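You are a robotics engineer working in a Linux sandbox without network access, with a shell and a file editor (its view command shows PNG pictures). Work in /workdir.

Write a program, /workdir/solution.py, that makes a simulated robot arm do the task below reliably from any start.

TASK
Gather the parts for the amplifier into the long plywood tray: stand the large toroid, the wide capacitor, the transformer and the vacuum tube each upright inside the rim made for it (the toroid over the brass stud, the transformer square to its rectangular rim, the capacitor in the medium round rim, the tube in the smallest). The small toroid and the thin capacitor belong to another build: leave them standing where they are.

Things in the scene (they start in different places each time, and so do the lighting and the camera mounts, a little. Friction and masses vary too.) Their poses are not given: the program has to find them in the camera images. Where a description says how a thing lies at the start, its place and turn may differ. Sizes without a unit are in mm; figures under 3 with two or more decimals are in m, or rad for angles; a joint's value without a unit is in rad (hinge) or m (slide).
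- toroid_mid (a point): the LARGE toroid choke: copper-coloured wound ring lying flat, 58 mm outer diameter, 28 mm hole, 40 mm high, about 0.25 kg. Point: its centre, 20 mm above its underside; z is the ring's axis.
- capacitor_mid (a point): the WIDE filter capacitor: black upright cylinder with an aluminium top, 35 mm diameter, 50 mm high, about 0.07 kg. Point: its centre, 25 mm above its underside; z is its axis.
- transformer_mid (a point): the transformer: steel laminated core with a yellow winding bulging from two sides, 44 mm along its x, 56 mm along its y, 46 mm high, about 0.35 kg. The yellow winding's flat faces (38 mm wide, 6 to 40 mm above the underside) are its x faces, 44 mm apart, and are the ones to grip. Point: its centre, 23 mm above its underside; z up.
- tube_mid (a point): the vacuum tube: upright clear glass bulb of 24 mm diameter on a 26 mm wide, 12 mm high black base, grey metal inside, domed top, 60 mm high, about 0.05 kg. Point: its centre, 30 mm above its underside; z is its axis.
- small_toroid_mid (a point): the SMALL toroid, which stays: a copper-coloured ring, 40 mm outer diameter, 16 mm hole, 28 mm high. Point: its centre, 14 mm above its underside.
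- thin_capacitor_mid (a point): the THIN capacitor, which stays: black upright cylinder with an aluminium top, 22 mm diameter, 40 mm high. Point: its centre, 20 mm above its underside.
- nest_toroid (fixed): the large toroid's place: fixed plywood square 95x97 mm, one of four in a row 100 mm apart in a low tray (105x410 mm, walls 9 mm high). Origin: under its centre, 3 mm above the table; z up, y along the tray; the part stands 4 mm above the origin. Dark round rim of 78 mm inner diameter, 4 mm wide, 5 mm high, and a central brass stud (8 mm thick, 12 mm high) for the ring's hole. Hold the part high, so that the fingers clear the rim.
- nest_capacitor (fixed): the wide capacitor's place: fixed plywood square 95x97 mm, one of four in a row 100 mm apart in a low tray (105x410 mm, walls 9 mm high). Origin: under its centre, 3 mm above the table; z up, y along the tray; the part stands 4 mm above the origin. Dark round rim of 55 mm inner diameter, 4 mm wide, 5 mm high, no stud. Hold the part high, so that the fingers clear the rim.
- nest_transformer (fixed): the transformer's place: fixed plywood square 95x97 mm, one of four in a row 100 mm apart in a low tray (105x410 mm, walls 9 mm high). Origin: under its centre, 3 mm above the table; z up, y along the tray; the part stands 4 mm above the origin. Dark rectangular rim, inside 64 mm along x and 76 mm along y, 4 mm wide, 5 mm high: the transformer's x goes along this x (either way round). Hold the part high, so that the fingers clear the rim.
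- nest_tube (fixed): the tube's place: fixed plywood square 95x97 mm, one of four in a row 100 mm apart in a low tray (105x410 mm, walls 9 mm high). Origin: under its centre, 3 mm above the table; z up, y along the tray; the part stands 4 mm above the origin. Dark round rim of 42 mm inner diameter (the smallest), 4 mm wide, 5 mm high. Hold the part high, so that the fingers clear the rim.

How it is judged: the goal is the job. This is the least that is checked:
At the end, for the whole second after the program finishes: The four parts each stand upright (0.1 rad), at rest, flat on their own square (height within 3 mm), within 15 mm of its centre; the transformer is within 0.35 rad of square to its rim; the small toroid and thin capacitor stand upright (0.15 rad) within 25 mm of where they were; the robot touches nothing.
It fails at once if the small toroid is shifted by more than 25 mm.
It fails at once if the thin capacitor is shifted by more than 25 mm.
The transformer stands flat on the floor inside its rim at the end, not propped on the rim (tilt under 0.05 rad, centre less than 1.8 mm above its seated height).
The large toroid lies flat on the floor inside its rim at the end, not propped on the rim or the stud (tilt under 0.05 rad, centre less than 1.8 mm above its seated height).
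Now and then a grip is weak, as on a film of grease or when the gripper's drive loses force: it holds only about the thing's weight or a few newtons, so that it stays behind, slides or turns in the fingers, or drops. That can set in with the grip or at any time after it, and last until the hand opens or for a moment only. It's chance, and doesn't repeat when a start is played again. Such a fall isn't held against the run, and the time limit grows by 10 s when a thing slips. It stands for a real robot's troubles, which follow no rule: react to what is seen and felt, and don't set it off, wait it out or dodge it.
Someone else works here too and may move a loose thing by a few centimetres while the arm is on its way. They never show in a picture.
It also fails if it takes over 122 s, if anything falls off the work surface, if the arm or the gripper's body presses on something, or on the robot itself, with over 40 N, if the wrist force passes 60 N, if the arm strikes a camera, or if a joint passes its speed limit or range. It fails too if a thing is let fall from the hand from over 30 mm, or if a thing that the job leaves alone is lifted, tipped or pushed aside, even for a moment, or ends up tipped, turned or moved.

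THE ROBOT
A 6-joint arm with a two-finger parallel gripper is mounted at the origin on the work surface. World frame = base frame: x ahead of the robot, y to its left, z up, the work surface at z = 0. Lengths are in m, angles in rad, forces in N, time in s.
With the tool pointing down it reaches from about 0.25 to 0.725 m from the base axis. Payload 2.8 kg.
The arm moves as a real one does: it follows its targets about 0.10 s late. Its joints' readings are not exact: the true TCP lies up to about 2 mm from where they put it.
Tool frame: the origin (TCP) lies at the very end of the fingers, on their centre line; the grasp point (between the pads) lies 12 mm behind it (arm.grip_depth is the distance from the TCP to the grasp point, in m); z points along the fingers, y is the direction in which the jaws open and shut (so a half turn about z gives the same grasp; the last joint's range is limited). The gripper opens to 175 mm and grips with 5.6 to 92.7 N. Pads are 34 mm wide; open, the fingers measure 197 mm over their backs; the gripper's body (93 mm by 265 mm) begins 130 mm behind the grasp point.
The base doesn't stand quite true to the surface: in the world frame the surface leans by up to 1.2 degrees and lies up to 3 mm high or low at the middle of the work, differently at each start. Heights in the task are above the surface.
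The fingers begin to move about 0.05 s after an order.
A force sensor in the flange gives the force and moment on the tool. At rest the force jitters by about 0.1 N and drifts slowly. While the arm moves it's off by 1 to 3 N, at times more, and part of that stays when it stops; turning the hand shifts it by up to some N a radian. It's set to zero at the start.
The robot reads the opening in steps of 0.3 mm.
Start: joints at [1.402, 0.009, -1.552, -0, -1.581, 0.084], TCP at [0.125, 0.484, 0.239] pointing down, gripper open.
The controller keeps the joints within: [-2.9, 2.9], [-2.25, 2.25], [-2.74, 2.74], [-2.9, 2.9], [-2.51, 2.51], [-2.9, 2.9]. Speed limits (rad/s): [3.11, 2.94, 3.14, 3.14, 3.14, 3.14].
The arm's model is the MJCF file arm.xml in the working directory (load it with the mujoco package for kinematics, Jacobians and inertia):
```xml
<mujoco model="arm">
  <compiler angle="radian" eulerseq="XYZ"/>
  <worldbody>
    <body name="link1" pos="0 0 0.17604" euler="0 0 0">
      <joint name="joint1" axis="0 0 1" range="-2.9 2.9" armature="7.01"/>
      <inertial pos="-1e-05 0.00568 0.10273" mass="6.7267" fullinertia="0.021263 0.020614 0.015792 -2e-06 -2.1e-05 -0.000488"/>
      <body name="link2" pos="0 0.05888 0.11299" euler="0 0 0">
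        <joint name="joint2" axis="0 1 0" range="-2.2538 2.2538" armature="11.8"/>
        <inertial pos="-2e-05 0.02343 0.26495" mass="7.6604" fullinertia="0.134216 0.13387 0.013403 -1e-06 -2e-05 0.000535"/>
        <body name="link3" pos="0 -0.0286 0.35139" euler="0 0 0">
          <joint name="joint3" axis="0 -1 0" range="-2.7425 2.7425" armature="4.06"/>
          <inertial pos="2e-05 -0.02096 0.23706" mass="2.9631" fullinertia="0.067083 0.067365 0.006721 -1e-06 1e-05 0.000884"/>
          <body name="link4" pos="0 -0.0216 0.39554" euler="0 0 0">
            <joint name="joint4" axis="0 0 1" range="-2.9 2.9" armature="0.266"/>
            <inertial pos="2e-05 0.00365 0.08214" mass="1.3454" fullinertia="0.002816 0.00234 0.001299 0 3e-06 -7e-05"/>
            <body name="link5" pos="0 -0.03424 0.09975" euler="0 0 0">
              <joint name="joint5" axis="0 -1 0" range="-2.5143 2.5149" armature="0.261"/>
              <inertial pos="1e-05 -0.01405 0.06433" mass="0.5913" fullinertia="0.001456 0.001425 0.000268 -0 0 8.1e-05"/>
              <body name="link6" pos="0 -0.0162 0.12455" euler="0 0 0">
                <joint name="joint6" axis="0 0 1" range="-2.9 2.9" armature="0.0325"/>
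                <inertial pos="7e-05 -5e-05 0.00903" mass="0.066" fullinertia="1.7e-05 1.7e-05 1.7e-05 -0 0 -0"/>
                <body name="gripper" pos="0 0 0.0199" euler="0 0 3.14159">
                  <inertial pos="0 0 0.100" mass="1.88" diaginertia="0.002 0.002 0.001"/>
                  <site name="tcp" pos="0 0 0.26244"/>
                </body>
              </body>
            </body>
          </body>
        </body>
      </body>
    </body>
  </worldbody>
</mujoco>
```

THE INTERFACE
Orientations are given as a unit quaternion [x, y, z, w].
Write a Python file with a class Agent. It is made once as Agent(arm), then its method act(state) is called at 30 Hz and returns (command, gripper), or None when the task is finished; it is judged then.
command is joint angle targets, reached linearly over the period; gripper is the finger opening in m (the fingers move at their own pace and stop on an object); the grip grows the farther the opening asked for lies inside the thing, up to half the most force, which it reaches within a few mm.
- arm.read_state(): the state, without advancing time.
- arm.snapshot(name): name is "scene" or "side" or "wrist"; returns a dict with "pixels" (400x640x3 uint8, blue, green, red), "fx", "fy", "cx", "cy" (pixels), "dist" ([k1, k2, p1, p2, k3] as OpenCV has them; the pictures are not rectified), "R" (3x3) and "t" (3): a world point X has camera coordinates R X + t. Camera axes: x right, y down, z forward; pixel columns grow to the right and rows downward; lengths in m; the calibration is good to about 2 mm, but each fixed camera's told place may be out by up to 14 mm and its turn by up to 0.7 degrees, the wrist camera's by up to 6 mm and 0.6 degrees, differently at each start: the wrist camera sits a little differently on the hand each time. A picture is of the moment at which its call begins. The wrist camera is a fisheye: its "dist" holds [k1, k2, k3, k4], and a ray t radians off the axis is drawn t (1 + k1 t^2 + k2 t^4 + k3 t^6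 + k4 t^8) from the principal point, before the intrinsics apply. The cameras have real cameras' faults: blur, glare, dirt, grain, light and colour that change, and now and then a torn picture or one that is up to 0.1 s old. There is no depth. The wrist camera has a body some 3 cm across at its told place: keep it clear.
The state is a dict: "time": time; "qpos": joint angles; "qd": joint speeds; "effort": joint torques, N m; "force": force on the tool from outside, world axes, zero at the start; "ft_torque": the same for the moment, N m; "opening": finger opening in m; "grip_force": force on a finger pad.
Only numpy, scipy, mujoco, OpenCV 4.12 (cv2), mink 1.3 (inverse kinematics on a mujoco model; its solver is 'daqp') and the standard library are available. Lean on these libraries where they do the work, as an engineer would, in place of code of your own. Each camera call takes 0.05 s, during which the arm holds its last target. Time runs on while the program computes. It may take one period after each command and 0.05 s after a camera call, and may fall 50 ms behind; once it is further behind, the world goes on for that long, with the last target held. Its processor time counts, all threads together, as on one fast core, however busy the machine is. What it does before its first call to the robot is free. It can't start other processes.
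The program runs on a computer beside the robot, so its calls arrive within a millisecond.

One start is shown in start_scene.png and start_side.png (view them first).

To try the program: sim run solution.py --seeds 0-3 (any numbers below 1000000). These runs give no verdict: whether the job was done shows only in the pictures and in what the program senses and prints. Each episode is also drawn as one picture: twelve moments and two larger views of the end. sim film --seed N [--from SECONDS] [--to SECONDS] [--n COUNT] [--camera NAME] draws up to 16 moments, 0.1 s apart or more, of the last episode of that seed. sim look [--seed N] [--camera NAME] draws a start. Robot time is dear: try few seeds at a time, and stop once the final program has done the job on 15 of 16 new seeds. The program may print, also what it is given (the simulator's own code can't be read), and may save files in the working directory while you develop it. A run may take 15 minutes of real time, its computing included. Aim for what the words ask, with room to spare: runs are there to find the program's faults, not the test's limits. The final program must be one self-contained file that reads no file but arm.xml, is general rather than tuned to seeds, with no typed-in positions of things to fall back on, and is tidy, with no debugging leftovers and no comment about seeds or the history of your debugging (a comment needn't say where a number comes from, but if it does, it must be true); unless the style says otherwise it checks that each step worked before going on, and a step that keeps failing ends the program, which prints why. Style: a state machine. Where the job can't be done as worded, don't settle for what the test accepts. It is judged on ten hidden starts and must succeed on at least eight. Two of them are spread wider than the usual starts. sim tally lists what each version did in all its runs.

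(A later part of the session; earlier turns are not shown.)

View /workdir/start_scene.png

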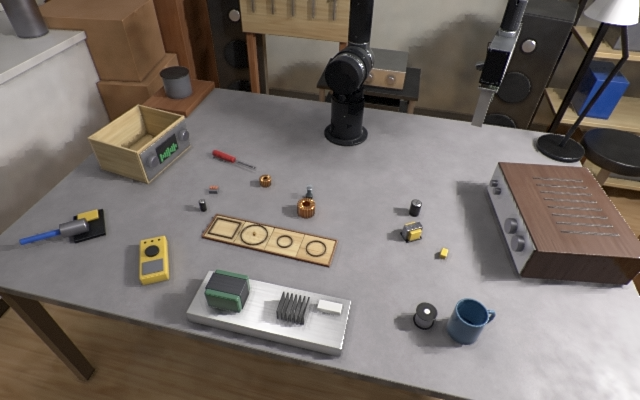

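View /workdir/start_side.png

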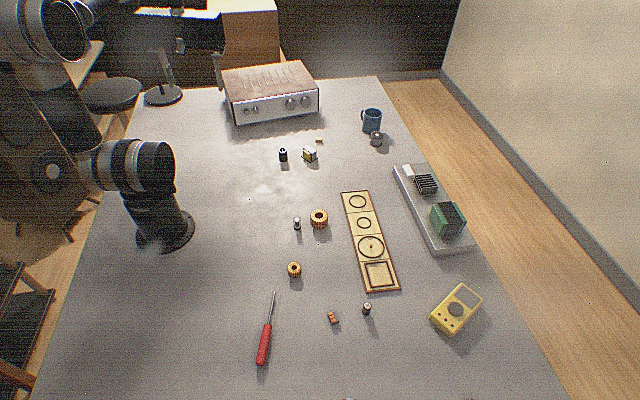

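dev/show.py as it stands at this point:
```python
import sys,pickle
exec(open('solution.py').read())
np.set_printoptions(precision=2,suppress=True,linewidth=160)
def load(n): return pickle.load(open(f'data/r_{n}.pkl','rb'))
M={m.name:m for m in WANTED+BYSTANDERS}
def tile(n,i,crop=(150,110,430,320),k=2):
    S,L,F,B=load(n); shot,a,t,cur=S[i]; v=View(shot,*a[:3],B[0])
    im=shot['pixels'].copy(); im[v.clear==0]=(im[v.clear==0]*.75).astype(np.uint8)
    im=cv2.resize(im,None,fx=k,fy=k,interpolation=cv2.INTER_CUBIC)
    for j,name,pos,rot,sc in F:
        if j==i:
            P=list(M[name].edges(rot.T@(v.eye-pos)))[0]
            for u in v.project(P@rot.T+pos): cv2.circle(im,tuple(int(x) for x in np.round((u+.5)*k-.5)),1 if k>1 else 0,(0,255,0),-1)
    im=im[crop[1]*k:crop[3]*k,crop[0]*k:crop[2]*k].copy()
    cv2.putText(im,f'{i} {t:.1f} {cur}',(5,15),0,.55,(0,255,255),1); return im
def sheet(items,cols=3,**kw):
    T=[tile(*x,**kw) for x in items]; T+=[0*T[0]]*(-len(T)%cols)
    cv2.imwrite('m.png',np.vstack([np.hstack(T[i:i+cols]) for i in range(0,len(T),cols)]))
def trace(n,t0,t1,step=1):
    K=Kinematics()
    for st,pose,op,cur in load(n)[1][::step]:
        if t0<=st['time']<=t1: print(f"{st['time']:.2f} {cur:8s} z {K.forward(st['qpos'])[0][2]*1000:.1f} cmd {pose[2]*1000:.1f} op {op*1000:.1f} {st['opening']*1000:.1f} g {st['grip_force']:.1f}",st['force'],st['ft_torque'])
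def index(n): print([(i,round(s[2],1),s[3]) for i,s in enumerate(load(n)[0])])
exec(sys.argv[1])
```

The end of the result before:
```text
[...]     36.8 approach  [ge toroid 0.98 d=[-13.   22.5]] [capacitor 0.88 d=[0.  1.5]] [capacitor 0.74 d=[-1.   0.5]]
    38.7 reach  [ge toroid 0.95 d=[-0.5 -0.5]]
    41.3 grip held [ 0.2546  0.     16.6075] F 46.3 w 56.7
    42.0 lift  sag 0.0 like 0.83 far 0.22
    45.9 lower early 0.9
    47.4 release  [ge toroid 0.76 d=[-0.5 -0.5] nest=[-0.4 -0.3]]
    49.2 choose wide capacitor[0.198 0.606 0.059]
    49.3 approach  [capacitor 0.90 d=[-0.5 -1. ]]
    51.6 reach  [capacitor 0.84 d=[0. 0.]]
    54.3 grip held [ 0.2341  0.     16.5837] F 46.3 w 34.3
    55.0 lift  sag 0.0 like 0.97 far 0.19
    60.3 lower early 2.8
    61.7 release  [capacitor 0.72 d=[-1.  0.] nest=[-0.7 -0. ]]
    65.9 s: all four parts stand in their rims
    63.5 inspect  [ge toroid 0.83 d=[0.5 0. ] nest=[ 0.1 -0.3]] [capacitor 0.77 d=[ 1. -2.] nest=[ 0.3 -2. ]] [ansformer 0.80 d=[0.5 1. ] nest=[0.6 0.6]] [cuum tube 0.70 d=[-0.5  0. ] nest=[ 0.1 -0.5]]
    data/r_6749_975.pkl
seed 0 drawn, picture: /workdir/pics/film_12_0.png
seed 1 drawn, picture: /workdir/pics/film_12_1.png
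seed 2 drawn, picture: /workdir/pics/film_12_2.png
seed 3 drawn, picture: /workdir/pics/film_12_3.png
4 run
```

```bash
cd /workdir; python dev/show.py "
n='6596_703';index(n)
sheet([('6654_117',9),(n,22),(n,28),(n,29),(n,30),(n,31)],crop=(0,0,640,320),k=1)"; cp m.png m2.png;  python dev/show.py "
n='6596_703'
sheet([('6654_117',9),(n,22),(n,27),(n,30),(n,31),('5210_715',27)],crop=(200,80,400,280),k=3)"
```

View /workdir/m2.png

View /workdir/m.png

View /workdir/pics/film_12_2.png

```text
[(0, 1.3, 'survey'), (1, 2.5, 'survey'), (2, 3.6, 'survey'), (3, 4.7, 'survey'), (4, 5.8, 'survey'), (5, 6.9, 'survey'), (6, 9.2, 'calibrate'), (7, 11.4, 'calibrate'), (8, 14.7, 'approach'), (9, 15.7, 'reach'), (10, 18.1, 'grip'), (11, 19.0, 'lift'), (12, 23.9, 'release'), (13, 26.2, 'approach'), (14, 27.1, 'reach'), (15, 29.6, 'grip'), (16, 30.5, 'lift'), (17, 35.5, 'release'), (18, 37.6, 'approach'), (19, 38.5, 'reach'), (20, 41.1, 'grip'), (21, 42.0, 'lift'), (22, 48.2, 'release'), (23, 50.2, 'approach'), (24, 51.2, 'reach'), (25, 53.6, 'grip'), (26, 54.5, 'lift'), (27, 62.1, 'release'), (28, 63.3, 'inspect'), (29, 64.5, 'inspect'), (30, 65.4, 'search'), (31, 66.5, 'search'), (32, 67.7, 'inspect'), (33, 68.9, 'inspect'), (34, 70.1, 'search'), (35, 71.3, 'search'), (36, 72.4, 'inspect'), (37, 73.7, 'inspect'), (38, 74.9, 'search'), (39, 76.0, 'search'), (40, 77.1, 'inspect'), (41, 78.4, 'inspect')]
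```

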